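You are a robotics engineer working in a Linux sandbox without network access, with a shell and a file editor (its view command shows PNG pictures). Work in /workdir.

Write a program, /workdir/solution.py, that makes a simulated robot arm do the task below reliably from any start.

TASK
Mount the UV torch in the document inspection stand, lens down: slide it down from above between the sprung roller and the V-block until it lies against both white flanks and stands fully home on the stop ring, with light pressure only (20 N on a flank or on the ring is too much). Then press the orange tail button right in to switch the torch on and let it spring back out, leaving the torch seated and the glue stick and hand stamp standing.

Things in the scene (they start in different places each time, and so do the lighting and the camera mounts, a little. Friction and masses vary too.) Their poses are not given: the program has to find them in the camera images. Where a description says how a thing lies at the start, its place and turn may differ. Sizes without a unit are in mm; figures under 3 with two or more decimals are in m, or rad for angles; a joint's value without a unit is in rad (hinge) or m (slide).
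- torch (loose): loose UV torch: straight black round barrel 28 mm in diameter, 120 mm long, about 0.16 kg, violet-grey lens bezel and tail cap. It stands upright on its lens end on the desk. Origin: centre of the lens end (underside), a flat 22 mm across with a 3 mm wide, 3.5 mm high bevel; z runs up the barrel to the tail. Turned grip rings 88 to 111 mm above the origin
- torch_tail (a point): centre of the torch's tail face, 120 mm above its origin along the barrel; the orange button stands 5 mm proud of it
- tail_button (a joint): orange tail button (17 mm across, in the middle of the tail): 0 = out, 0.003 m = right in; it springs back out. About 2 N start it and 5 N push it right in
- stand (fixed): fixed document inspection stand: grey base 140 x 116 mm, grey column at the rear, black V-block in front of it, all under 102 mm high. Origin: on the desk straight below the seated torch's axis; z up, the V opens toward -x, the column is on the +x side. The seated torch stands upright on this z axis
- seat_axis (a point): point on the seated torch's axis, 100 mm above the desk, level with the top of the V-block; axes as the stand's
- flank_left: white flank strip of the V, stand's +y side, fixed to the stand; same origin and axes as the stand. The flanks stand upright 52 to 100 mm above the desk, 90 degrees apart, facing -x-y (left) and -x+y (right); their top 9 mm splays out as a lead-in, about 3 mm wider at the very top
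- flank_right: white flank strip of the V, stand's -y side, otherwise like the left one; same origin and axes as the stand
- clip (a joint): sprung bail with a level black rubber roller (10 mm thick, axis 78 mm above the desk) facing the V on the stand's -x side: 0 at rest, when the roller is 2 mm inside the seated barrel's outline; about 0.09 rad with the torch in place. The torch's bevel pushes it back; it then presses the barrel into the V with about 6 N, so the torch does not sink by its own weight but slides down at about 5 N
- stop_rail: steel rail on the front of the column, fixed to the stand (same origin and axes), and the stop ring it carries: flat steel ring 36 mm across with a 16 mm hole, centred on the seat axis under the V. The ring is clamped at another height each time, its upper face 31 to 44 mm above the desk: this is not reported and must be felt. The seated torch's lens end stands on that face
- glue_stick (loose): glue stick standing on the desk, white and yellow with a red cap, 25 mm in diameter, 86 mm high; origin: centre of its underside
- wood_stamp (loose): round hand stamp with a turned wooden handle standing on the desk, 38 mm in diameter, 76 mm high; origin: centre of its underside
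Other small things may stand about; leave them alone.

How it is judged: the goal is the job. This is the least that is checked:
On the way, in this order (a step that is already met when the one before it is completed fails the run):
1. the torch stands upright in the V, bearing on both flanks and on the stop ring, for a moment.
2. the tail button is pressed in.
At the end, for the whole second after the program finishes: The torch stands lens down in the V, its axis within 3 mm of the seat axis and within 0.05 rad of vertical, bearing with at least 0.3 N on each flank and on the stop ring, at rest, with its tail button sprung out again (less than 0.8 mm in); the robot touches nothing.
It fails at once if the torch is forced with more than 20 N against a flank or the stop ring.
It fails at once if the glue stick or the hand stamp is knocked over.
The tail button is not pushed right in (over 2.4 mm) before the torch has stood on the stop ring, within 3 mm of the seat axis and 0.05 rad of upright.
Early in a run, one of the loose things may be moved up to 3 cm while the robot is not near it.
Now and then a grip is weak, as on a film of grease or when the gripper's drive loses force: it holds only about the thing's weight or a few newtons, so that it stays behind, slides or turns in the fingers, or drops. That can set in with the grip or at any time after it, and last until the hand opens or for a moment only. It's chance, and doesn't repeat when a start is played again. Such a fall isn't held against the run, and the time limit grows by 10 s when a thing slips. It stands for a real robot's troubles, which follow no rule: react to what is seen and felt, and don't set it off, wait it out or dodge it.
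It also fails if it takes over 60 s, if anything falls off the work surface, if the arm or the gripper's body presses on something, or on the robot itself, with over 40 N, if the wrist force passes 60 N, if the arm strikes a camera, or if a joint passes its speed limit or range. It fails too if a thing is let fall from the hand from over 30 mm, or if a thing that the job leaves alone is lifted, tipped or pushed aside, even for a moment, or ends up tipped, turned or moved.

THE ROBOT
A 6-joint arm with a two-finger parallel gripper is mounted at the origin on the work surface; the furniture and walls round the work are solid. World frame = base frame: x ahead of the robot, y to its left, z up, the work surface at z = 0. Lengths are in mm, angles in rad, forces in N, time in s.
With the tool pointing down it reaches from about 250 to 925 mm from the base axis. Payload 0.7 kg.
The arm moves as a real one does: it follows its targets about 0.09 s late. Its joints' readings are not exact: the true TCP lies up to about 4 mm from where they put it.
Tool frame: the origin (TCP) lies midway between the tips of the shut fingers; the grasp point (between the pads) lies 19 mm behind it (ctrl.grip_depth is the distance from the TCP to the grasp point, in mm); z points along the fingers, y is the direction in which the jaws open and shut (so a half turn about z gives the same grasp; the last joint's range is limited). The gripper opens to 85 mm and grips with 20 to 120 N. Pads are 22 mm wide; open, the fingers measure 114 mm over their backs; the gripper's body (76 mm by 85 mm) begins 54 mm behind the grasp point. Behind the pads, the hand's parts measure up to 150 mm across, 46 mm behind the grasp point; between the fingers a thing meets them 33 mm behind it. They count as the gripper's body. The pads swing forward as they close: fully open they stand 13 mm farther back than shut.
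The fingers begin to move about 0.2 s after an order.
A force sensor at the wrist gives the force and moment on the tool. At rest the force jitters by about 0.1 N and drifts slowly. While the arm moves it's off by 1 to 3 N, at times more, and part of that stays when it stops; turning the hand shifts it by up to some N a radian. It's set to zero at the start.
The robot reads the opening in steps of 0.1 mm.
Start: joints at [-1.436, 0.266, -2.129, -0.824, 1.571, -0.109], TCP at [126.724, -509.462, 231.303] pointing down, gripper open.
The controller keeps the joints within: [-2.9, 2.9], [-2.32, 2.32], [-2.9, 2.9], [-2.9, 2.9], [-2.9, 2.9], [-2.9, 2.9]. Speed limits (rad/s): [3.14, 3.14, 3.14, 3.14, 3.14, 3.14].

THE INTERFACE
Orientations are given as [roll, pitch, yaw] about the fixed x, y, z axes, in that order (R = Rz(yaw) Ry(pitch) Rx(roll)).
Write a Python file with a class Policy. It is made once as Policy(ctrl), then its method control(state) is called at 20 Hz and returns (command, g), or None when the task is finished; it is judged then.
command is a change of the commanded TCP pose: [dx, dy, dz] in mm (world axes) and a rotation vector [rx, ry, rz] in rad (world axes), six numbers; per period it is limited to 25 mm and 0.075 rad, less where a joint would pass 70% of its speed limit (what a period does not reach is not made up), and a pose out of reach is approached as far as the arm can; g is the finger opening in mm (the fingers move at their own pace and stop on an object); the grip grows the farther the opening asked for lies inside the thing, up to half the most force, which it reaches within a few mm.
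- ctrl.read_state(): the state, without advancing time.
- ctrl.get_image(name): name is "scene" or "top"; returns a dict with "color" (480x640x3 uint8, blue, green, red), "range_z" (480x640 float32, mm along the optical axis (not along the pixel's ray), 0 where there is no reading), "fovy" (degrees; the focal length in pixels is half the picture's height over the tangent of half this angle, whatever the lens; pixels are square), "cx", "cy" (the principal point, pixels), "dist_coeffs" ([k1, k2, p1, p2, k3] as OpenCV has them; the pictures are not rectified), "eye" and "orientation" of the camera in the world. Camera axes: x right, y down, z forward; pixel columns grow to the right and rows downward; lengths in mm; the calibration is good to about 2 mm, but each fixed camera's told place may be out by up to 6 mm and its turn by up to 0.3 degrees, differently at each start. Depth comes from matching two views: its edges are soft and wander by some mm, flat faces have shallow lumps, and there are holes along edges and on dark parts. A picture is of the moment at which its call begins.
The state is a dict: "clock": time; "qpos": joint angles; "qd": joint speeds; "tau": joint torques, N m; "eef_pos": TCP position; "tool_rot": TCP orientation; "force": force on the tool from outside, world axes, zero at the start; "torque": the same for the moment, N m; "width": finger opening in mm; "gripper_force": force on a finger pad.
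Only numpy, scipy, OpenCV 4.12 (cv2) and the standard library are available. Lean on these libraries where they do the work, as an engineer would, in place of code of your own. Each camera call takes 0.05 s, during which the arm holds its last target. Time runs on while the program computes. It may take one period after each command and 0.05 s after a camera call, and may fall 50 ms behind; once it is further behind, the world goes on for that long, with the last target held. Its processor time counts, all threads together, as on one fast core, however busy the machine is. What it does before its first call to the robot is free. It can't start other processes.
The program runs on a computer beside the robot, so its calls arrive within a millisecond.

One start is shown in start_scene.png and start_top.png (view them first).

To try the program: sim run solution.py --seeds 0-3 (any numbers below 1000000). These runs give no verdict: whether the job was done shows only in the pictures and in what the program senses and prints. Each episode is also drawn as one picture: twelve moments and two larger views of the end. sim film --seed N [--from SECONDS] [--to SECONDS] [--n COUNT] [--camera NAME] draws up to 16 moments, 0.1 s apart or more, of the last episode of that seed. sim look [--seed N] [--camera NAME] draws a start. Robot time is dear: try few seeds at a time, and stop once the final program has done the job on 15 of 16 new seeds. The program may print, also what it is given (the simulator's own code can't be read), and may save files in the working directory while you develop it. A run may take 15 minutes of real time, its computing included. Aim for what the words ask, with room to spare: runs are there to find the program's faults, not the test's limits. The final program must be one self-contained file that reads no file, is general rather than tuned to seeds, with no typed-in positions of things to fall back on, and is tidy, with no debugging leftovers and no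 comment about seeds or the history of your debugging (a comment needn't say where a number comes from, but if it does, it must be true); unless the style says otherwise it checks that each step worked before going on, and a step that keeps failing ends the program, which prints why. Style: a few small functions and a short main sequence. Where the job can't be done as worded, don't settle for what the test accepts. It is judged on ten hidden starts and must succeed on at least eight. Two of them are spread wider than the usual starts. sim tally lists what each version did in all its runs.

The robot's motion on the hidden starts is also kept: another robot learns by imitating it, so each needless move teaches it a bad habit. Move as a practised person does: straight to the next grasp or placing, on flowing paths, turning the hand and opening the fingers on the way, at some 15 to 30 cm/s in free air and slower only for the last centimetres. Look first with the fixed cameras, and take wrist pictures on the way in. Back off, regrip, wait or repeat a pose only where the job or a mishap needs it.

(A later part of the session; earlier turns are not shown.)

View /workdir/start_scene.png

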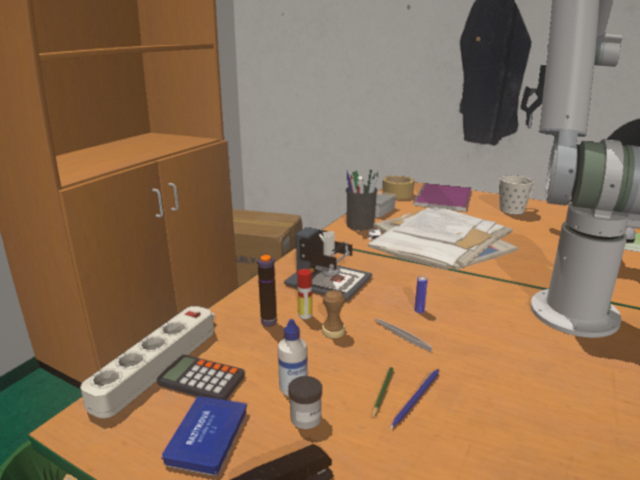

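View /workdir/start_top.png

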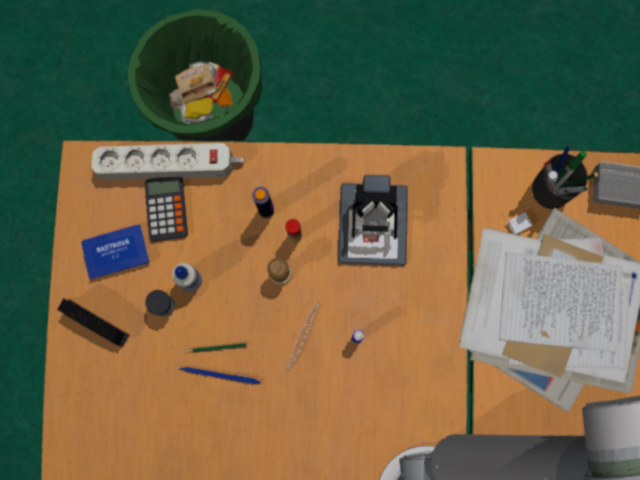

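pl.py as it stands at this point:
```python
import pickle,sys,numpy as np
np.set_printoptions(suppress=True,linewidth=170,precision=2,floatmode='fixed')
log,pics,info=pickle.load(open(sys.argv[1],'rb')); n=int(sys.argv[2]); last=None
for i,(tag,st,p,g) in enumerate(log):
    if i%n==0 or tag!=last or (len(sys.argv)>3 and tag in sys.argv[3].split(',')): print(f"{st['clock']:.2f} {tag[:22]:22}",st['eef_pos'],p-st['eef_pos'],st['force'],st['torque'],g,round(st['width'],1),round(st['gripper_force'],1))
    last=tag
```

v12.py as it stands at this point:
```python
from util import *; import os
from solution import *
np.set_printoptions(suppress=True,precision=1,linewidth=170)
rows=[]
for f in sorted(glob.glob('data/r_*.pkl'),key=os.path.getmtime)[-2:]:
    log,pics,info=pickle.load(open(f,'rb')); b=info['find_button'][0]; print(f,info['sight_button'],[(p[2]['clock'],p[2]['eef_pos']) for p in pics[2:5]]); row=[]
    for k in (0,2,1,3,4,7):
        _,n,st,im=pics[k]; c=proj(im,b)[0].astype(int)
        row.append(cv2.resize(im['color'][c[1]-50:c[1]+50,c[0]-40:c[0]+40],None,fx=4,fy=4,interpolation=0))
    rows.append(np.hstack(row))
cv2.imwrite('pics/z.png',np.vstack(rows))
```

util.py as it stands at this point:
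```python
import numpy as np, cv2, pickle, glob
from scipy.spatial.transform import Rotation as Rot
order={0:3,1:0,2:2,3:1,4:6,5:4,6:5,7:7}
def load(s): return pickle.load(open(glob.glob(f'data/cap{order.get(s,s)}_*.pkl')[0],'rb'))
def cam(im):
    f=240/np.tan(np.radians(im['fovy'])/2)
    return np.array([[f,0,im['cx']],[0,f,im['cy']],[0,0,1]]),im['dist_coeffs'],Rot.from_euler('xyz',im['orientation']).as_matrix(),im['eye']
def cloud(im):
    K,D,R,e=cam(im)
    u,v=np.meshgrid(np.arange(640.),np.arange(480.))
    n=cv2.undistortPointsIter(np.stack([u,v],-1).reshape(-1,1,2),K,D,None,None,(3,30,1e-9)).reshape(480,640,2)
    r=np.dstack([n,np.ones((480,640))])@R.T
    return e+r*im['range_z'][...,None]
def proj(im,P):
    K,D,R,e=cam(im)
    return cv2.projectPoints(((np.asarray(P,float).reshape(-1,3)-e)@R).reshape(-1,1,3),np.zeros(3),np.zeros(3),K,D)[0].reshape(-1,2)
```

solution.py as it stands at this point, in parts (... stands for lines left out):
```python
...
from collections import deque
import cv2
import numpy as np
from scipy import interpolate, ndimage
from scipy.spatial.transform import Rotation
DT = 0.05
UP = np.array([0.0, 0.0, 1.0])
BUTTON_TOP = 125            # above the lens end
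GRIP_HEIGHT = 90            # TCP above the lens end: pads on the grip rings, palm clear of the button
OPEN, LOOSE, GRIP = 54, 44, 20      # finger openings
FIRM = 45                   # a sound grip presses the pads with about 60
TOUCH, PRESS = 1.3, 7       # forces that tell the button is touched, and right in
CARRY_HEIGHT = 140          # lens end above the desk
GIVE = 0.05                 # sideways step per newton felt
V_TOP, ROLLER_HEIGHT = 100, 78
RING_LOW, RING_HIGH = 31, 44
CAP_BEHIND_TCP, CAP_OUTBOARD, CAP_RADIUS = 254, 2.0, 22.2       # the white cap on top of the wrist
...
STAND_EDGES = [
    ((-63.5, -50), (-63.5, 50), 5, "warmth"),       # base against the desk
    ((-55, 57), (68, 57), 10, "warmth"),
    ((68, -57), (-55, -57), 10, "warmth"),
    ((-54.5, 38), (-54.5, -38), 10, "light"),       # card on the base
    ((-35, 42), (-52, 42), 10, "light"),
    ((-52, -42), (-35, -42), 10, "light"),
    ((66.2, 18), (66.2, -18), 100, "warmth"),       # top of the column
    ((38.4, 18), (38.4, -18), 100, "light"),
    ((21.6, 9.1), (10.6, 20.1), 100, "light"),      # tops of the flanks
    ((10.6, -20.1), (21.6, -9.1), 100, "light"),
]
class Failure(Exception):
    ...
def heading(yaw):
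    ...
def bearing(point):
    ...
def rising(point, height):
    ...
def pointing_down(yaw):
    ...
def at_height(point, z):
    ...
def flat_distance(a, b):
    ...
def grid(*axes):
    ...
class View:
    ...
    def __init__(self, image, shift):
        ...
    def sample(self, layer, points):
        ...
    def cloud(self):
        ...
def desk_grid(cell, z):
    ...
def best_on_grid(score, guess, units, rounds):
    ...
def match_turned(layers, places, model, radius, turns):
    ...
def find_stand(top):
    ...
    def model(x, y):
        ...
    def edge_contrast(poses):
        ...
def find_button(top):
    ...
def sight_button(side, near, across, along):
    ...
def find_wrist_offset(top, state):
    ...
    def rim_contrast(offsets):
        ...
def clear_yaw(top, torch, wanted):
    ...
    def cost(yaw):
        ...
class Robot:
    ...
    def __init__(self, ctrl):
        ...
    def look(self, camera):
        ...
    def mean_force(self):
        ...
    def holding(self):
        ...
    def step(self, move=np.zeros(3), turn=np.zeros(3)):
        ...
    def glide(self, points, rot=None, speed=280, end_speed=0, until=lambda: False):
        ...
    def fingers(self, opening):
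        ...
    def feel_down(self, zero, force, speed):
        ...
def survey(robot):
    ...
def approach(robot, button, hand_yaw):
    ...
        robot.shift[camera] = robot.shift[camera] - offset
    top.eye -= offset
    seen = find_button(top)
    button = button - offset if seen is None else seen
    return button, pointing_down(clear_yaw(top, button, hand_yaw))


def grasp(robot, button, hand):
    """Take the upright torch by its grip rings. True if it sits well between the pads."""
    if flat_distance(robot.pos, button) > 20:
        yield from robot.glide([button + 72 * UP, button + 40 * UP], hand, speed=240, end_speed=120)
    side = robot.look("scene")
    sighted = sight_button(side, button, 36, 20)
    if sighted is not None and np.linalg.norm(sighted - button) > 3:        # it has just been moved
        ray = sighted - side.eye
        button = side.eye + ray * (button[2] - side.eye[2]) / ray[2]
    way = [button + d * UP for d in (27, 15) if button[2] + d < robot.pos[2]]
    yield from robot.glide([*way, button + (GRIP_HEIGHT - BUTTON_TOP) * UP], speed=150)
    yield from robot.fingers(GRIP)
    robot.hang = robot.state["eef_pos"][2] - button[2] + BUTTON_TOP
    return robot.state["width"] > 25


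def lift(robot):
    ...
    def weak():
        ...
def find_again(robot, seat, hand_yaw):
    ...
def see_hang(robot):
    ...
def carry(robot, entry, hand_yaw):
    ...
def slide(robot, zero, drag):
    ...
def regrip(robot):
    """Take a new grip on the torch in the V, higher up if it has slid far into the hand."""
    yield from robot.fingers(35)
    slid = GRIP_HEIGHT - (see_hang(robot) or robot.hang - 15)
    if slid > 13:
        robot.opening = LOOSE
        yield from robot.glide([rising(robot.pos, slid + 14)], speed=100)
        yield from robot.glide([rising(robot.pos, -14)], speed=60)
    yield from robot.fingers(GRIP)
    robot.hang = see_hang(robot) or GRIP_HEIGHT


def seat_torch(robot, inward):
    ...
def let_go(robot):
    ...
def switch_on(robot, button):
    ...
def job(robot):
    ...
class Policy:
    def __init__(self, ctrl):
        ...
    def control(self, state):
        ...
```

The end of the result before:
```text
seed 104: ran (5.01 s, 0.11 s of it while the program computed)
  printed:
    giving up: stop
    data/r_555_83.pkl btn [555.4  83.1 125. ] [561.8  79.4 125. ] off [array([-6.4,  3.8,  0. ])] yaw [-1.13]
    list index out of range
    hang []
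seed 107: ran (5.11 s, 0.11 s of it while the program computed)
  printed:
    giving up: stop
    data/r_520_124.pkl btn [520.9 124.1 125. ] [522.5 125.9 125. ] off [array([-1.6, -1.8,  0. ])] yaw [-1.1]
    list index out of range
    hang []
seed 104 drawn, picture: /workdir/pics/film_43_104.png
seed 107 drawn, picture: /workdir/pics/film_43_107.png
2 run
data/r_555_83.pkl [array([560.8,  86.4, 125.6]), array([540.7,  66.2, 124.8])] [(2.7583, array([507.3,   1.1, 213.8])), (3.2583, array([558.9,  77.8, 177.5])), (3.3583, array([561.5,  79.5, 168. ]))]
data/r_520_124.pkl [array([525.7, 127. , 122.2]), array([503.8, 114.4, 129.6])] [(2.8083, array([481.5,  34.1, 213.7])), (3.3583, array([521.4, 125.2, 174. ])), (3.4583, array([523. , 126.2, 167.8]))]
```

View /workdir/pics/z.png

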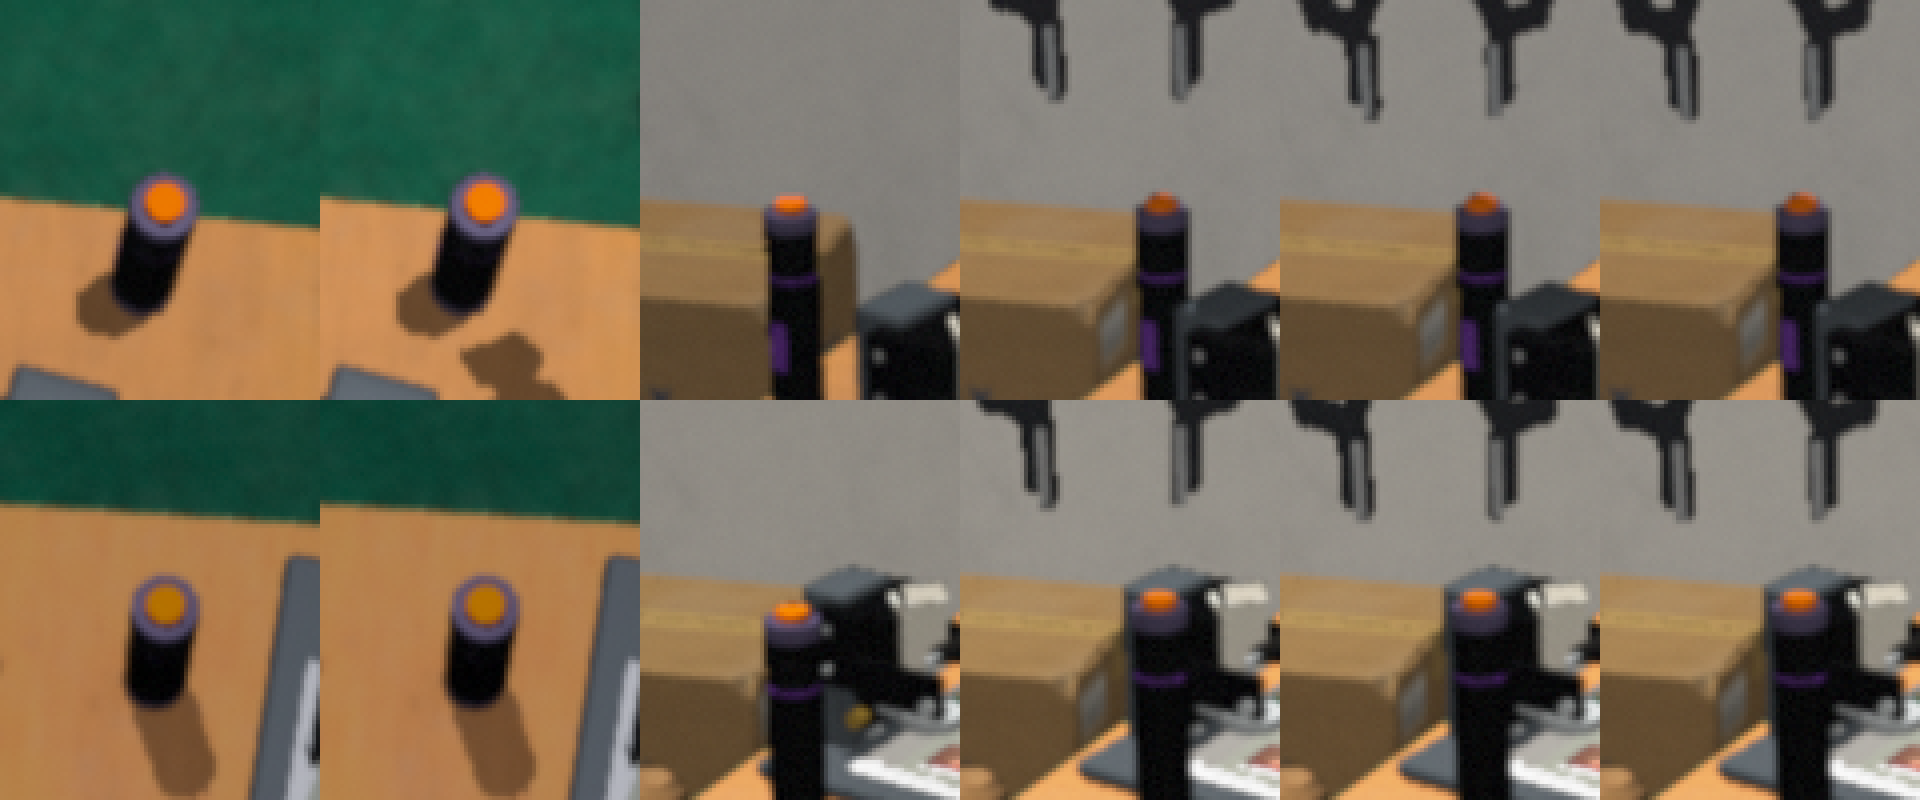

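```bash
cd /workdir; python3 -c "
import cv2,numpy as np
r=[]
for s in (104,107):
    a=cv2.imread(f'pics/film_41_{s}.png'); r.append(np.hstack([a[225*(k//4):,300*(k%4):][55:140,110:170] for k in range(7,12)]))
cv2.imwrite('pics/z.png',cv2.resize(np.vstack(r),None,fx=5,fy=5,interpolation=cv2.INTER_CUBIC))"
cat solution.py dbg_tail.py > dbg.py; cat >> dbg.py <<'E'
_s=Robot.step
def step(self,*a):
    if self.state['eef_pos'][2]<156: raise Failure('stop')
    yield from _s(self,*a)
Robot.step=step
E
sim run dbg.py --seeds 104 | grep -v peaks;  python3 pl.py data/r_555_83.pkl 1 | tail -22 | cut -c1-90
```

View /workdir/pics/z.png

```text
seed 104: ran (4.8 s, 0.1 s of it while the program computed)
  printed:
    giving up: stop
    data/r_555_83.pkl btn [555.4  83.1 125. ] [561.8  79.5 125. ] off [array([-6.4,  3.6,  0. ])] yaw [-1.13]
    list index out of range
    hang []
seed 104 drawn, picture: /workdir/pics/film_44_104.png
1 run
2.35 approach/glide/step    [449.55 -93.42 225.81] [22.98 31.69 -4.71] [ 0.25 -0.31  0.37]
2.40 approach/glide/step    [456.99 -81.69 224.82] [22.83 31.83 -5.09] [-0.35 -0.28  0.75]
2.45 approach/glide/step    [464.36 -69.93 223.72] [22.67 31.97 -5.52] [-0.33  0.29  0.75]
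2.50 approach/glide/step    [471.68 -58.15 222.49] [22.50 32.10 -6.01] [1.00 0.35 0.16] [-
2.55 approach/glide/step    [478.94 -46.34 221.13] [22.32 32.22 -6.57] [-0.19 -0.47  0.16]
2.60 approach/glide/step    [486.13 -34.50 219.62] [22.12 32.32 -7.22] [ 0.12 -0.37 -0.39]
2.65 approach/glide/step    [493.26 -22.65 217.91] [21.89 32.39 -7.98] [ 1.30 -0.29 -0.18]
2.70 approach/glide/step    [500.31 -10.79 216.00] [21.64 32.43 -8.91] [-0.22  0.44 -0.40]
2.75 grasp/glide/step       [507.30   1.08 213.83] [20.69 30.67 -9.06] [-0.25 -0.14  0.20]
2.85 grasp/glide/step       [517.95  20.14 209.16] [16.40 21.51 -6.74] [ 0.14 -0.10  0.02]
2.90 grasp/glide/step       [521.97  26.49 207.59] [18.93 24.82 -7.97] [-0.33 -1.16 -0.18]
2.95 grasp/glide/step       [527.64  34.57 206.02] [ 19.84  26.00 -10.16] [-0.82 -0.24  0.
3.00 grasp/glide/step       [534.07  43.73 203.87] [ 19.17  24.66 -13.00] [-0.44  0.08 -0.
3.05 grasp/glide/step       [540.71  53.10 200.94] [ 17.02  21.21 -16.54] [-0.66 -0.34 -0.
3.10 grasp/glide/step       [547.06  61.84 196.98] [ 13.44  16.03 -20.11] [-0.43  0.42  0.
3.15 grasp/glide/step       [552.53  69.22 191.72] [  9.12  10.10 -22.36] [-0.59  1.03  0.
3.20 grasp/glide/step       [556.55  74.66 185.08] [  5.25   4.86 -20.08] [0.84 1.40 1.59]
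3.25 grasp/glide/step       [558.84  77.92 177.58] [  3.15   1.82 -18.68] [-0.16  1.07 -0.
3.35 grasp/glide/step       [561.63  79.65 168.06] [  0.32   0.05 -16.65] [-0.34  0.53 -0.
3.40 grasp/glide/step       [563.40  79.66 165.77] [ -1.56  -0.11 -21.86] [ 0.04 -0.10  1.
3.45 grasp/glide/step       [564.47  79.70 161.23] [ -2.66  -0.17 -24.82] [0.48 0.44 0.65]
3.50                        [564.45  79.70 154.34] [ -2.63  -0.17 -17.94] [-0.38  1.11 -0.
```

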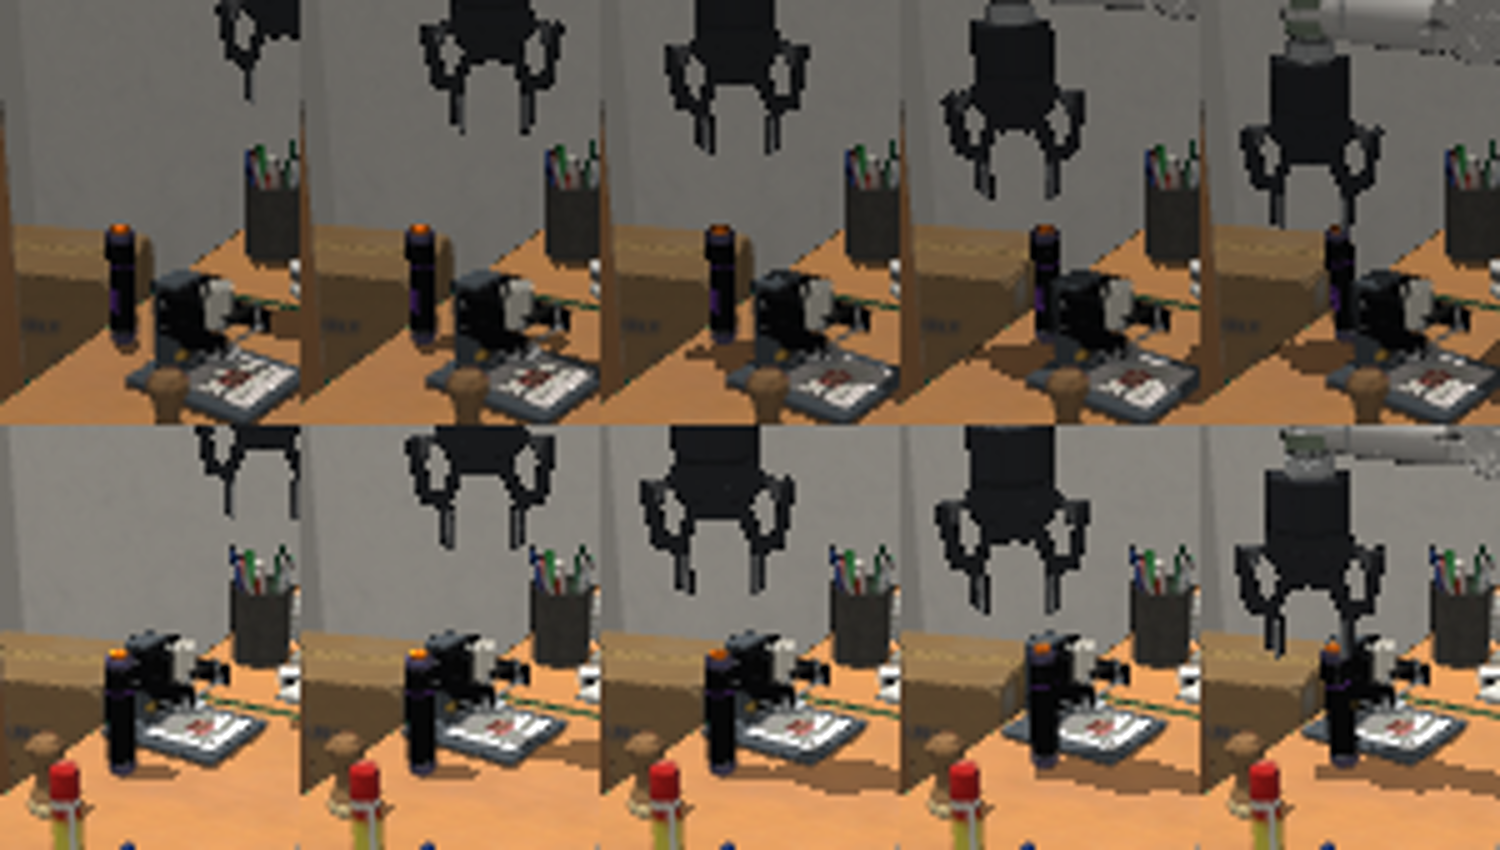

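```bash
cd /workdir; python3 v12.py 2>&1 | head -3; python3 - <<'E'
from util import *
from solution import *
log,pics,info=pickle.load(open('data/r_555_83.pkl','rb')); print(info['sight_button'],[p[2]['clock'] for p in pics])
b=info['find_button'][0]; _,n,st,im=pics[3]; c=proj(im,b)[0].astype(int)
cv2.imwrite('pics/z.png',cv2.resize(im['color'][c[1]-50:c[1]+50,c[0]-40:c[0]+40],None,fx=5,fy=5,interpolation=0))
E
sim film --seed 104 --from 3.0 --to 3.7 --n 8;  sim film --seed 107 --from 3.0 --to 3.7 --n 8
```

View /workdir/pics/z.png

```text
data/r_520_124.pkl [array([525.7, 127. , 122.2]), array([503.8, 114.4, 129.6])] [(2.8083, array([481.5,  34.1, 213.7])), (3.3583, array([521.4, 125.2, 174. ])), (3.4583, array([523. , 126.2, 167.8]))]
data/r_555_83.pkl [array([560.8,  86.4, 125.6]), array([561.9,  79.6, 124.3])] [(2.75, array([507.3,   1.1, 213.8])), (3.25, array([558.8,  77.9, 177.6]))]
Traceback (most recent call last):
[array([560.83313674,  86.44193516, 125.58695652]), array([561.86257555,  79.55102656, 124.32608696])] [0.0, 0.05, 2.75, 3.25]
picture: /workdir/pics/part_6_104.png
picture: /workdir/pics/part_7_107.png
```

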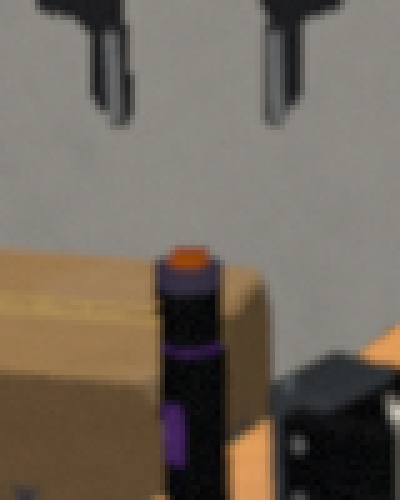

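```bash
cd /workdir; python3 - <<'E'
s=open('solution.py').read()
a=s.index('def grasp('); b=s.index('    yield from robot.fingers(GRIP)\n    robot.hang = robot.state')
s=s[:a]+'''def grasp(robot, button, hand):
    """Take the upright torch by its grip rings, checking its place just before the fingers pass its top."""
    if flat_distance(robot.pos, button) > 20:
        yield from robot.glide([button + d * UP for d in (72, 45, 18)], hand, speed=240, end_speed=60)
    side = robot.look("scene")
    sighted = sight_button(side, button, 36, 20)
    if sighted is not None and np.linalg.norm(sighted - button) > 3:
        ray = sighted - side.eye
        button = side.eye + ray * (button[2] - side.eye[2]) / ray[2]
        yield from robot.glide([at_height(button, robot.pos[2])], speed=150, end_speed=30)
    yield from robot.glide([button + (GRIP_HEIGHT - BUTTON_TOP) * UP], speed=130)
'''+s[b:]
s=s.replace('''    return robot.state["width"] > 25
''','''    return robot.state["width"] > 25        # less means a grip with the pads' edges, or none
''')
open('solution.py','w').write(s)
E
cat solution.py dbg_tail.py > dbg.py; sim run dbg.py --seeds 104,107 | sed 's/peaks.*: {/{/'; python3 pl.py data/r_555_83.pkl 1 | awk '$1>3.1 && $1<5.1' | cut -c1-135
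```

```text
seed 104: ran (15.65 s, 0.1 s of it while the program computed)
  {'wrist_N': 13.2, 'joint_speed': 0.24}
  printed:
    the torch is seated and switched on
    data/r_555_83.pkl btn [555.4  83.1 125. ] [561.8  79.5 125. ] off [array([-6.4,  3.6,  0. ])] yaw [-1.13]
    seat err 1.0 3.4 z 127.1 | slide Flat 5.7 Fz 14.0 drag 2.4 | press Fz 10.4 lat 3.5 | grip min 59
    hang [92.2, 91.7, 91.6, 91.7, 91.6, 91.6, 91.3, 91.3, 90.6]
seed 107: ran (16.25 s, 0.1 s of it while the program computed)
  {'wrist_N': 11.36, 'joint_speed': 0.26}
  printed:
    the torch slides in the fingers: gripping it anew
    the torch is seated and switched on
    data/r_520_124.pkl btn [520.9 124.1 125. ] [522.4 125.9 125. ] off [array([-1.6, -1.8,  0. ])] yaw [-1.1]
    seat err 0.3 1.2 z 125.0 | slide Flat 5.7 Fz 12.2 drag 2.1 | press Fz 9.6 lat 3.2 | grip min 29
    hang [92.1, 92.5, 92.3, 91.9, 88.8, 88.0, 88.1, 88.2, 88.5, 88.2, 88.2, 87.6]
seed 104 drawn, picture: /workdir/pics/film_46_104.png
seed 107 drawn, picture: /workdir/pics/film_46_107.png
2 run
3.15 grasp/glide            [553.44  70.51 193.62] [  8.07   8.63 -25.86] [-0.41  1.30  1.35] [ 0.09 -0.06  0.01] 54 54.0 0.0
3.20 grasp/glide            [557.59  75.76 186.25] [  4.14   3.66 -26.14] [1.07 1.59 1.93] [ 0.08 -0.07  0.01] 54 54.0 0.0
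3.25 grasp/glide            [560.21  78.47 177.90] [  1.58   1.03 -24.36] [-0.11  0.94 -0.21] [ 0.04 -0.00  0.00] 54 54.0 0.0
3.30 grasp/glide            [562.60  79.53 170.45] [ -0.80  -0.01 -22.40] [ 0.57  1.18 -0.10] [ 0.02 -0.05 -0.01] 54 54.0 0.0
3.35 grasp/glide            [563.34  79.76 163.15] [ -1.53  -0.24 -19.47] [-0.05  0.69 -0.20] [ 0.01 -0.02 -0.01] 54 54.0 0.0
3.40 grasp/glide            [563.30  79.75 156.57] [ -1.49  -0.23 -13.57] [-0.30 -0.11 -0.52] [ 0.01 -0.00  0.00] 54 54.0 0.0
3.45 grasp/glide            [563.14  79.74 151.18] [-3.44 -1.44 -8.18] [ 0.31  0.36 -0.92] [ 0.01  0.01 -0.00] 54 54.0 0.0
3.55 grasp/glide            [562.41  79.65 145.77] [-6.33 -3.44 -2.77] [ 0.38  0.32 -0.91] [ 0.01 -0.02  0.00] 54 54.0 0.0
3.60 grasp/glide            [561.59  79.60 145.24] [-10.66  -6.35  -2.24] [0.88 0.01 0.33] [ 0.01 -0.05  0.00] 54 54.0 0.0
3.65 grasp/glide            [558.85  79.41 143.65] [-12.41  -8.75  -0.65] [ 0.66  0.63 -0.36] [ 0.06 -0.07  0.00] 54 54.0 0.0
3.70 grasp/glide            [554.11  78.00 141.98] [-11.20  -9.37   1.02] [ 0.92  1.14 -0.20] [ 0.03 -0.03 -0.01] 54 54.0 0.0
3.75 grasp/glide            [549.01  75.49 141.28] [-8.61 -8.32  1.72] [ 0.32  0.11 -0.91] [ 0.02 -0.00  0.00] 54 54.0 0.0
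3.80 grasp/glide            [544.75  72.70 141.45] [-4.49 -5.61  1.55] [-0.02  0.60 -0.24] [-0.00  0.01 -0.00] 54 54.0 0.0
3.85 grasp/glide            [541.68  70.29 141.99] [-1.43 -3.20 -0.92] [-0.04  0.04  0.35] [-0.02  0.04 -0.02] 54 54.0 0.0
3.90 grasp/glide            [540.22  68.73 142.56] [ 0.03 -1.64 -5.17] [-0.36 -0.04  0.46] [-0.01  0.04 -0.00] 54 54.0 0.0
3.95 grasp/glide            [540.23  67.97 142.76] [  0.02  -0.88 -10.80] [-0.11  0.10 -0.96] [-0.00  0.03  0.00] 54 54.0 0.0
4.00 grasp/glide            [541.08  67.63 142.82] [ -0.83  -0.54 -17.35] [0.29 0.11 0.73] [0.01 0.01 0.01] 54 54.0 0.0
4.05 grasp/glide            [541.85  67.46 140.31] [ -1.60  -0.37 -21.34] [0.70 0.23 0.47] [-0.01 -0.01 -0.00] 54 54.0 0.0
4.10 grasp/glide            [541.92  67.34 134.94] [ -1.67  -0.26 -22.47] [-0.48  1.15  0.33] [ 0.00 -0.00 -0.01] 54 54.0 0.0
4.15 grasp/glide            [541.63  67.27 128.21] [ -1.38  -0.18 -22.25] [-0.27  0.32 -0.15] [ 0.01  0.01 -0.00] 54 54.0 0.0
4.20 grasp/glide            [541.38  67.22 121.26] [ -1.13  -0.13 -20.94] [-1.10  0.38  0.20] [ 0.01  0.01 -0.01] 54 54.0 0.0
4.25 grasp/glide            [541.26  67.20 114.46] [ -1.01  -0.11 -18.69] [-0.40 -0.23  0.08] [ 0.01  0.01 -0.01] 54 54.0 0.0
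4.30 grasp/glide            [541.11  67.18 108.04] [ -0.86  -0.09 -15.66] [-0.63  0.27 -0.20] [ 0.01  0.01 -0.01] 54 54.0 0.0
4.35 grasp/glide            [540.93  67.16 102.39] [ -0.68  -0.07 -12.20] [-0.46 -0.05 -0.17] [0.01 0.00 0.00] 54 54.0 0.0
4.40 grasp/glide            [540.77  67.13  97.73] [-0.52 -0.04 -7.73] [ 0.09 -0.30 -0.62] [ 0.02  0.00 -0.01] 54 54.0 0.0
4.45 grasp/fingers          [540.57  67.08  94.14] [-0.32  0.01 -4.14] [ 0.10 -0.13 -0.72] [ 0.01 -0.01 -0.00] 20 54.0 0.0
4.50 grasp/fingers          [540.33  67.02  91.97] [-0.08  0.07 -1.97] [ 0.05 -0.28 -0.68] [ 0.01  0.00 -0.01] 20 54.0 0.0
4.55 grasp/fingers          [540.33  66.97  91.24] [-0.08  0.12 -1.24] [ 0.03  0.09 -0.26] [ 0.01  0.00 -0.00] 20 54.0 0.0
4.60 grasp/fingers          [540.47  66.93  91.26] [-0.22  0.16 -1.26] [0.20 0.10 0.20] [0.01 0.01 0.02] 20 54.0 0.0
4.65 grasp/fingers          [540.54  66.91  91.31] [-0.29  0.18 -1.31] [0.07 0.22 0.11] [-0.01 -0.00 -0.00] 20 54.0 0.0
4.70 grasp/fingers          [540.55  66.88  91.31] [-0.30  0.21 -1.31] [-0.11 -0.06 -0.10] [0.01 0.01 0.00] 20 48.1 0.0
4.75 grasp/fingers          [540.56  66.86  91.32] [-0.30  0.23 -1.32] [-0.15  0.07 -0.03] [ 0.01  0.00 -0.01] 20 40.7 0.0
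4.80 grasp/fingers          [540.57  66.85  91.32] [-0.31  0.23 -1.32] [ 0.74 -0.18  0.09] [ 0.07 -0.24  0.01] 20 33.3 0.8
4.85 grasp/fingers          [540.79  66.82  91.50] [-0.54  0.27 -1.50] [0.38 0.13 6.29] [-0.06  0.13 -0.02] 20 26.5 61.2
4.90 lift/glide             [540.81  66.81  91.51] [0.05 0.36 0.14] [-1.20  0.07  4.66] [-0.09  0.39 -0.00] 20 26.5 59.4
4.95 lift/glide             [540.80  66.80  91.51] [1.25 0.51 3.42] [-1.32 -0.20  4.37] [-0.08  0.36 -0.02] 20 26.5 59.4
5.00 lift/glide             [540.77  66.81  91.49] [2.97 0.71 8.41] [-0.25  0.16  7.02] [-0.01  0.16  0.00] 20 26.5 59.7
5.05 lift/glide             [540.27  66.80  91.53] [ 4.77  0.88 13.70] [ 1.35 -0.03  2.15] [ 0.03 -0.28  0.00] 20 26.5 59.7
```

```bash
cd /workdir; python3 - <<'E'
s=open('solution.py').read()
s=s.replace("        ray = sighted - side.eye\n","        ray = sighted + 0.8 * UP - side.eye     # in the hand's shadow the button looks a little lower\n")
open('solution.py','w').write(s)
E
sim run solution.py --seeds 200-207 2>&1 | sed 's/peaks.*: {/{/' | grep -v 'printed\|drawn'
```

```text
seed 200: ran (15.56 s, 0.11 s of it while the program computed)
  {'wrist_N': 11.75, 'joint_speed': 0.25}
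    the torch is seated and switched on
seed 201: ran (17.98 s, 0.13 s of it while the program computed)
  {'wrist_N': 26.86, 'joint_speed': 0.3}
    the grip has failed: taking the torch anew
    the torch is seated and switched on
seed 202: ran (16.27 s, 0.12 s of it while the program computed)
  {'wrist_N': 10.75, 'joint_speed': 0.29}
    the torch is seated and switched on
seed 203: ran (15.42 s, 0.12 s of it while the program computed)
  {'wrist_N': 10.82, 'joint_speed': 0.25}
    the torch is seated and switched on
seed 204: ran (16.15 s, 0.1 s of it while the program computed)
  {'wrist_N': 11.48, 'joint_speed': 0.27}
    the torch is seated and switched on
seed 205: ran (16.22 s, 0.12 s of it while the program computed)
  {'wrist_N': 12.34, 'joint_speed': 0.25}
    the torch is seated and switched on
seed 206: ran (14.97 s, 0.12 s of it while the program computed)
  {'wrist_N': 11.06, 'joint_speed': 0.28}
    the torch is seated and switched on
seed 207: ran (14.34 s, 0.09 s of it while the program computed)
  {'wrist_N': 12.64, 'joint_speed': 0.34}
    the torch is seated and switched on
8 run
```

```bash
cd /workdir; sim film --seed 201 --from 4.0 --to 7.6 --n 16; ls -t pics | head -12
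```

```text
picture: /workdir/pics/part_8_201.png
part_8_201.png
film_54_207.png
film_54_206.png
film_54_205.png
film_54_204.png
film_54_203.png
film_54_202.png
film_54_201.png
film_54_200.png
film_46_107.png
film_46_104.png
part_7_107.png
```

View /workdir/pics/part_8_201.png

```bash
cd /workdir; cat solution.py dbg_tail.py > dbg.py; sim run dbg.py --seeds 201 | sed 's/peaks.*: {/{/'; f=$(ls -t data/r_*|head -1); python3 pl.py $f 1 | awk '$1>3.3 && $1<7.2' | awk 'NR%2' | cut -c1-135
```

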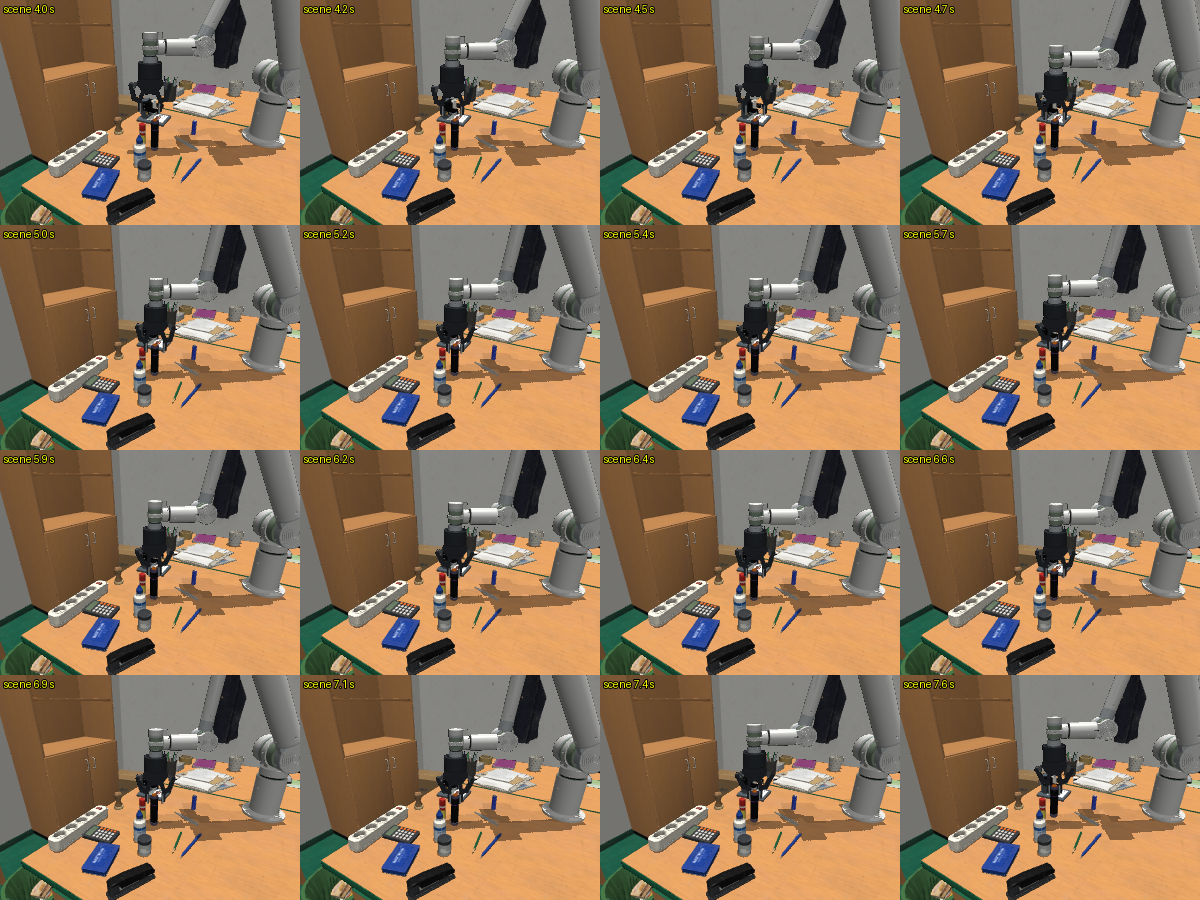

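```text
seed 201: ran (17.2 s, 0.1 s of it while the program computed)
  {'wrist_N': 16.04, 'joint_speed': 0.3}
  printed:
    the torch is caught on the way in: shifting it
    the torch is seated and switched on
    data/r_360_323.pkl btn [360.  323.9 125. ] [362.3 321.2 125. ] off [array([-2.2,  2.8,  0. ])] yaw [-1.09]
    seat err 1.3 -4.0 z 131.7 | slide Flat 7.7 Fz 16.4 drag 2.7 | press Fz 10.0 lat 2.6 | grip min 59
    hang [92.9, 93.1, 93.0, 93.0, 93.5, 93.5, 93.2, 93.4, 93.1, 92.7]
seed 201 drawn, picture: /workdir/pics/film_55_201.png
1 run
3.40 grasp/glide            [362.83 248.80 205.09] [ 1.99 27.21 -5.82] [0.34 0.67 0.12] [ 0.02 -0.01 -0.00] 54 54.0 0.0
3.50 grasp/glide            [362.21 266.16 202.28] [ 1.39 33.48 -7.02] [-1.40 -0.47  0.38] [-0.03 -0.01  0.02] 54 54.0 0.0
3.60 grasp/glide            [361.57 289.09 198.84] [  0.92  28.39 -15.25] [-0.03  0.10  0.70] [ 0.02  0.00 -0.00] 54 54.0 0.0
3.70 grasp/glide            [361.01 310.23 191.71] [  1.26  10.58 -25.73] [-0.63  1.25  1.72] [ 0.09 -0.00 -0.01] 54 54.0 0.0
3.80 grasp/glide            [362.23 320.50 177.22] [  0.02   0.64 -24.98] [0.29 0.69 0.61] [ 0.08 -0.02  0.00] 54 54.0 0.0
3.90 grasp/glide            [362.61 322.04 161.63] [ -0.35  -0.89 -18.63] [ 0.07  0.10 -0.46] [0.02 0.01 0.00] 54 54.0 0.0
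4.05 grasp/glide            [362.06 321.66 146.84] [-3.71 -9.19 -8.24] [ 0.01  0.07 -0.11] [ 0.01 -0.02 -0.01] 54 54.0 0.0
4.15 grasp/glide            [359.04 318.36 142.20] [ -4.60 -14.60  -0.77] [-0.21  1.12  0.41] [ 0.06 -0.01 -0.00] 54 54.0 0.0
4.25 grasp/glide            [353.19 308.03 139.11] [-0.37 -7.88  3.89] [-0.14  0.52 -1.11] [-0.02  0.02 -0.00] 54 54.0 0.0
4.35 grasp/glide            [351.71 301.86 141.72] [ 1.11 -1.71 -5.91] [-0.55 -0.51  0.16] [-0.04  0.00  0.00] 54 54.0 0.0
4.45 grasp/glide            [353.25 301.23 141.76] [ -0.42  -1.08 -18.67] [-0.43  0.21  1.55] [-0.01 -0.01  0.00] 54 54.0 0.0
4.55 grasp/glide            [353.87 301.33 132.45] [ -1.05  -1.18 -22.37] [-0.45 -0.43  0.46] [0.01 0.01 0.01] 54 54.0 0.0
4.65 grasp/glide            [353.57 301.06 118.88] [ -0.75  -0.91 -20.38] [-0.76  0.71  0.60] [ 0.01 -0.01  0.01] 54 54.0 0.0
4.75 grasp/glide            [353.34 300.87 106.00] [ -0.52  -0.72 -14.58] [ 0.21  0.52 -0.29] [ 0.01 -0.01  0.00] 54 54.0 0.0
4.85 grasp/fingers          [353.04 300.65  96.58] [-0.22 -0.49 -6.58] [-0.20  0.26 -0.62] [ 0.01  0.01 -0.01] 20 54.0 0.0
4.95 grasp/fingers          [352.80 300.35  92.09] [ 0.02 -0.19 -2.09] [ 0.11  0.20 -0.68] [-0.00 -0.02  0.01] 20 54.0 0.0
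5.05 grasp/fingers          [353.03 300.34  91.71] [-0.21 -0.18 -1.71] [-0.05  0.19  0.23] [ 0.01 -0.00  0.01] 20 54.0 0.0
5.15 grasp/fingers          [353.15 300.28  91.75] [-0.33 -0.12 -1.75] [-0.04  0.13  0.19] [ 0.00 -0.02 -0.01] 20 40.7 0.0
5.25 grasp/fingers          [353.42 300.29  91.72] [-0.59 -0.14 -1.72] [-0.33  1.07  9.12] [-0.17  0.35  0.01] 20 26.5 60.8
5.35 lift/glide             [353.52 300.32  91.72] [0.69 1.01 3.21] [-0.95 -0.33  7.13] [-0.10  0.25  0.00] 20 26.5 59.6
5.45 lift/glide             [352.62 299.72  91.74] [ 3.87  3.56 13.49] [0.96 1.07 1.59] [ 0.13 -0.20  0.00] 20 26.5 59.3
5.55 lift/glide             [351.55 299.02  96.27] [ 5.46  4.70 19.93] [-0.32  0.00 -2.17] [-0.01 -0.02 -0.01] 20 26.5 59.0
5.65 lift/glide             [353.46 300.27 107.27] [ 3.59  3.48 19.93] [ 0.44 -0.16 -1.13] [ 0.04 -0.03  0.00] 20 26.5 59.0
5.75 carry/glide            [353.91 300.57 118.43] [ 3.14  3.18 16.12] [-0.07  0.32 -0.63] [ 0.01 -0.01  0.00] 20 26.5 59.0
5.85 carry/glide            [354.10 300.70 127.27] [ 2.95  3.05 21.64] [ 0.00  0.05 -1.73] [ 0.02 -0.02  0.01] 20 26.5 59.0
5.95 carry/glide            [353.47 300.28 137.72] [ 3.57  3.47 32.53] [-0.08  0.21 -2.05] [ 0.02 -0.01  0.01] 20 26.5 59.0
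6.05 carry/glide            [353.50 300.30 155.60] [ 3.89  2.76 39.63] [-0.71  0.67 -1.93] [ 0.02 -0.03  0.00] 20 26.5 59.0
6.15 carry/glide            [354.10 300.55 179.67] [ 7.50 -6.04 38.11] [-0.99  1.43 -0.68] [ 0.05 -0.00 -0.01] 20 26.5 59.0
6.25 carry/glide            [357.11 296.34 204.26] [ 14.52 -22.21  23.11] [-1.13  2.04 -0.35] [0.14 0.06 0.01] 20 26.5 59.0
6.35 carry/glide            [365.65 281.13 220.55] [ 16.97 -29.31   9.14] [-0.69 -0.05 -0.25] [ 0.08 -0.00  0.01] 20 26.5 59.0
6.45 carry/glide            [377.31 259.93 226.23] [ 16.35 -30.53   3.77] [ 0.16  0.23 -1.21] [ 0.01 -0.01  0.01] 20 26.5 59.0
6.55 carry/glide            [390.17 238.07 228.30] [ 14.53 -31.10   1.70] [ 0.52  0.27 -0.98] [ 0.01 -0.02  0.00] 20 26.5 59.0
6.65 carry/glide            [401.13 215.41 227.98] [ 14.62 -30.86   2.02] [ 0.71  0.06 -1.56] [-0.00 -0.01  0.00] 20 26.5 59.0
6.75 carry/glide            [412.05 192.85 227.84] [ 14.75 -30.74   2.16] [-0.18  0.75 -2.19] [ 0.00 -0.03  0.01] 20 26.5 59.0
6.85 carry/glide            [421.95 170.08 227.83] [ 15.89 -30.40   2.17] [ 0.37  0.33 -1.38] [ 0.02 -0.04 -0.00] 20 26.5 59.0
6.95 carry/glide            [430.95 147.29 227.83] [ 17.79 -29.75   1.51] [-0.52 -0.38 -2.10] [-0.00  0.01  0.00] 20 26.5 59.0
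7.05 carry/glide            [441.92 125.17 228.06] [ 16.12 -26.51  -1.61] [-0.44 -1.16 -1.94] [-0.01 -0.03  0.00] 20 26.5 59.0
7.15 carry/glide            [451.07 104.90 225.62] [ 13.92 -20.35  -5.48] [-0.70 -0.29 -2.33] [-0.05 -0.02  0.00] 20 26.5 59.0
```

```bash
cd /workdir; python3 pl.py data/r_360_323.pkl 1 | awk '$1>8.3 && $1<11.6' | cut -c1-135; python3 -c "
import pickle; print(pickle.load(open('data/r_360_323.pkl','rb'))[2]['find_stand'])"
```

```text
8.35 seat_torch/slide/feel_ [469.91  74.04 184.28] [-0.25  0.85 -3.66] [ 0.06  0.10 -1.06] [ 0.00 -0.01 -0.01] 20 26.5 59.0
8.40 seat_torch/slide/feel_ [469.85  74.03 183.11] [-0.19  0.84 -3.59] [-0.06 -0.09 -0.85] [ 0.01 -0.01 -0.01] 20 26.5 59.0
8.45 seat_torch/slide/feel_ [469.81  74.09 181.94] [-0.15  0.78 -3.52] [-0.04  0.23 -1.04] [-0.00 -0.01  0.00] 20 26.5 59.0
8.50 seat_torch/slide/feel_ [469.78  74.08 180.79] [-0.15  0.77 -3.47] [-0.58 -0.59 -0.47] [-0.11  0.09  0.00] 20 26.5 59.0
8.55 seat_torch/slide/feel_ [469.79  74.06 179.72] [-0.19  0.74 -3.49] [-0.64 -0.92 -0.66] [-0.29  0.23  0.01] 20 26.5 59.1
8.60 seat_torch/slide/feel_ [469.56  74.05 178.45] [ 0.01  0.69 -3.33] [-0.48 -0.94 -1.05] [-0.25  0.20  0.00] 20 26.5 59.1
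8.70 seat_torch/slide/feel_ [469.42  74.06 176.53] [ 0.12  0.67 -2.51] [-0.55 -0.23 -1.17] [-0.16  0.14  0.01] 20 26.5 59.1
8.75 seat_torch/slide/feel_ [469.51  74.05 175.98] [-0.04  0.64 -3.06] [-1.40 -0.77 -0.95] [-0.29  0.23  0.01] 20 26.5 59.1
8.80 seat_torch/slide/feel_ [469.53  74.04 175.18] [-0.12  0.58 -3.36] [-1.21 -1.09 -0.74] [-0.32  0.27 -0.00] 20 26.5 59.1
8.85 seat_torch/slide/feel_ [469.49  74.04 174.16] [-0.14  0.52 -3.44] [-1.31 -1.12 -0.76] [-0.31  0.24  0.01] 20 26.5 59.1
8.90 seat_torch/slide/feel_ [469.50  74.04 173.11] [-0.20  0.47 -3.49] [-0.94 -1.08  0.25] [-0.31  0.21  0.01] 20 26.5 59.1
8.95 seat_torch/slide/feel_ [469.70  74.02 172.23] [-0.48  0.38 -3.71] [-1.67 -1.98  2.59] [-0.52  0.42 -0.01] 20 26.5 59.4
9.00 seat_torch/slide/feel_ [470.01  73.99 171.52] [-0.94  0.26 -3.65] [-3.03 -2.94  7.10] [-0.81  0.77 -0.02] 20 26.5 59.8
9.05 seat_torch/slide/feel_ [470.33  73.96 170.91] [-1.45  0.08 -3.05] [-3.90 -4.05 11.40] [-1.11  1.21 -0.03] 20 26.5 60.3
9.10 seat_torch/slide/feel_ [470.57  73.94 170.50] [-1.97 -0.16 -2.15] [-5.40 -5.08 14.75] [-1.37  1.59 -0.06] 20 26.5 60.6
9.15 seat_torch/slide/feel_ [470.60  73.90 170.35] [-2.25 -0.38 -1.52] [-5.11 -5.20 14.62] [-1.35  1.53 -0.09] 20 26.5 60.7
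9.20 seat_torch/slide/feel_ [470.53  73.91 170.33] [-2.39 -0.63 -0.99] [-4.30 -4.79 14.84] [-1.26  1.29 -0.08] 20 26.5 60.7
9.25 seat_torch/slide/feel_ [470.50  73.91 170.31] [-2.58 -0.87 -0.47] [-4.21 -4.58 14.83] [-1.25  1.22 -0.08] 20 26.5 60.6
9.30 seat_torch/glide       [470.48  73.91 170.30] [-2.52 -0.86  1.90] [-3.95 -4.67 14.33] [-1.23  1.14 -0.07] 20 26.5 60.6
9.35 seat_torch/glide       [470.42  73.91 170.30] [-2.30 -0.86  4.89] [-2.81 -4.16 11.58] [-1.14  0.93 -0.09] 20 26.5 60.3
9.40 seat_torch/glide       [469.69  73.97 170.51] [-1.17 -0.88  7.65] [ 2.29 -1.37  5.05] [-0.50 -0.48 -0.05] 20 26.5 59.8
9.45 seat_torch/glide       [468.60  74.16 171.53] [ 0.92 -0.99  9.44] [5.33 0.38 2.64] [-0.01 -1.44  0.00] 20 26.5 59.9
9.50 seat_torch/glide       [467.20  74.09 173.04] [ 3.72 -0.81  8.81] [ 2.51 -0.33  0.50] [-0.17 -0.84  0.01] 20 26.5 59.5
9.55 seat_torch/slide/feel_ [466.17  74.14 174.92] [ 4.71 -0.87  5.82] [-0.84 -0.13 -1.20] [-0.01  0.06  0.00] 20 26.5 59.2
9.65 seat_torch/slide/feel_ [468.48  74.23 179.27] [ 2.38 -0.94  0.38] [-0.39  0.49 -0.95] [ 0.00 -0.04  0.01] 20 26.5 59.2
9.70 seat_torch/slide/feel_ [469.25  74.25 179.89] [ 1.62 -0.97 -1.35] [ 0.18 -0.24 -1.63] [-0.07  0.01  0.01] 20 26.5 59.2
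9.75 seat_torch/slide/feel_ [469.24  74.25 179.90] [ 1.60 -0.98 -2.45] [-0.42 -0.12 -1.46] [-0.05  0.04  0.00] 20 26.5 59.2
9.80 seat_torch/slide/feel_ [469.62  74.24 180.15] [ 1.13 -1.01 -3.80] [-1.79 -0.79 -1.29] [-0.27  0.34  0.01] 20 26.5 59.1
9.85 seat_torch/slide/feel_ [470.48  74.02 180.27] [ 0.10 -0.92 -4.71] [-3.70 -2.35  2.02] [-0.68  0.98  0.03] 20 26.5 59.4
9.90 seat_torch/slide/feel_ [471.36  73.55 179.97] [-1.11 -0.64 -4.74] [-6.50 -3.82  6.06] [-0.95  1.65  0.04] 20 26.5 59.9
9.95 seat_torch/slide/feel_ [471.98  73.12 179.41] [-1.89 -0.40 -4.85] [-3.32 -3.57 -1.57] [-1.00  0.92 -0.01] 20 26.5 59.3
10.00 seat_torch/slide/feel_ [471.86  72.82 178.51] [-1.91 -0.28 -4.73] [-2.54 -3.55 -0.72] [-0.95  0.77  0.02] 20 26.5 59.3
10.05 seat_torch/slide/feel_ [471.74  72.60 177.80] [-1.90 -0.20 -4.98] [-2.27 -2.82 -0.44] [-0.79  0.66  0.01] 20 26.5 59.4
10.10 seat_torch/slide/feel_ [471.63  72.42 177.02] [-1.85 -0.14 -5.29] [-1.40 -2.15 -0.77] [-0.63  0.50  0.01] 20 26.5 59.4
10.20 seat_torch/slide/feel_ [471.21  72.27 175.08] [-1.46 -0.02 -4.45] [-0.44 -0.57 -1.19] [-0.21  0.15 -0.00] 20 26.5 59.5
10.25 seat_torch/slide/feel_ [471.10  72.29 174.24] [-1.38 -0.05 -4.71] [-0.79 -0.26 -0.85] [-0.15  0.12 -0.01] 20 26.5 59.5
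10.30 seat_torch/slide/feel_ [470.95  72.29 173.13] [-1.24 -0.06 -4.71] [-0.19  0.19 -1.04] [-0.06  0.02  0.02] 20 26.5 59.5
10.35 seat_torch/slide/feel_ [470.77  72.31 171.86] [-1.05 -0.08 -4.53] [ 0.35 -0.22 -0.84] [ 0.03 -0.14 -0.00] 20 26.5 59.6
10.40 seat_torch/slide/feel_ [471.03  72.25 170.90] [-1.33 -0.07 -4.68] [-0.38 -0.69  3.27] [-0.20  0.08 -0.02] 20 26.5 60.0
10.45 seat_torch/slide/feel_ [471.40  72.13 170.13] [-1.77 -0.04 -4.49] [-1.45 -1.63  7.58] [-0.44  0.40 -0.06] 20 26.5 60.4
10.50 seat_torch/slide/feel_ [471.61  72.01 169.30] [-2.03 -0.02 -4.41] [-1.06 -2.03  6.43] [-0.47  0.24 -0.05] 20 26.5 60.4
10.55 seat_torch/slide/feel_ [471.61  71.89 168.41] [-1.99  0.03 -4.62] [ 0.80 -1.30  4.06] [-0.42 -0.26 -0.03] 20 26.5 60.1
10.60 seat_torch/slide/feel_ [471.55  71.80 167.52] [-1.82  0.06 -5.14] [ 2.00 -1.01  2.12] [-0.26 -0.58 -0.03] 20 26.5 59.9
10.70 seat_torch/slide/feel_ [471.17  71.78 165.50] [-1.24  0.10 -4.42] [4.26 0.30 0.07] [ 0.12 -1.23 -0.02] 20 26.5 60.0
10.75 seat_torch/slide/feel_ [471.16  71.78 164.65] [-0.99  0.14 -4.67] [4.80 0.84 0.35] [ 0.13 -1.20 -0.03] 20 26.5 60.0
10.80 seat_torch/slide/feel_ [471.13  71.78 163.44] [-0.72  0.16 -4.56] [ 4.78  0.77 -0.30] [ 0.16 -1.29 -0.03] 20 26.5 60.0
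10.85 seat_torch/slide/feel_ [471.13  71.79 162.07] [-0.47  0.19 -4.27] [ 4.87  0.68 -0.25] [ 0.22 -1.37 -0.03] 20 26.5 60.0
10.90 seat_torch/slide/feel_ [471.18  71.79 160.73] [-0.28  0.24 -4.02] [ 4.80  1.08 -0.17] [ 0.22 -1.38 -0.02] 20 26.5 60.0
10.95 seat_torch/slide/feel_ [471.27  71.79 159.47] [-0.14  0.27 -3.98] [ 4.43  0.79 -0.34] [ 0.17 -1.28 -0.01] 20 26.5 60.0
11.00 seat_torch/slide/feel_ [471.35  71.78 158.25] [-0.01  0.28 -4.00] [ 4.46  0.18 -0.04] [ 0.13 -1.25 -0.02] 20 26.5 60.0
11.05 seat_torch/slide/feel_ [471.43  71.78 157.02] [ 0.12  0.29 -4.14] [4.05 0.20 0.04] [ 0.09 -1.20 -0.02] 20 26.5 60.0
11.15 seat_torch/slide/feel_ [471.50  71.79 154.83] [ 0.28  0.32 -3.10] [ 4.65  0.72 -0.28] [ 0.11 -1.24 -0.02] 20 26.5 60.1
11.20 seat_torch/slide/feel_ [471.60  71.78 154.07] [ 0.36  0.34 -3.85] [3.67 0.38 0.00] [ 0.01 -1.05 -0.04] 20 26.5 60.0
11.25 seat_torch/slide/feel_ [471.68  71.78 153.03] [ 0.48  0.34 -4.30] [ 3.72  0.14 -0.08] [-0.03 -0.97 -0.03] 20 26.5 60.0
11.30 seat_torch/slide/feel_ [471.77  71.77 151.71] [ 0.55  0.32 -4.66] [ 3.15 -0.46 -0.00] [-0.07 -0.87 -0.03] 20 26.5 60.0
11.35 seat_torch/slide/feel_ [471.87  71.77 150.20] [ 0.57  0.29 -4.83] [ 2.66 -0.60  0.30] [-0.14 -0.84 -0.02] 20 26.5 60.0
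11.40 seat_torch/slide/feel_ [471.97  71.76 148.55] [ 0.61  0.27 -4.84] [ 2.76 -0.35  0.35] [-0.19 -0.77 -0.03] 20 26.5 59.9
11.45 seat_torch/slide/feel_ [472.04  71.76 146.81] [ 0.67  0.25 -4.73] [ 2.45 -0.44  0.59] [-0.24 -0.67 -0.02] 20 26.5 59.9
11.55 seat_torch/slide/feel_ [472.13  71.75 143.89] [ 0.70  0.20 -3.52] [ 2.49 -1.03  0.06] [-0.28 -0.72 -0.02] 20 26.5 59.9
[(array([469.05,  77.8 ,   0.  ]), np.float64(0.08222523289174044))]
```

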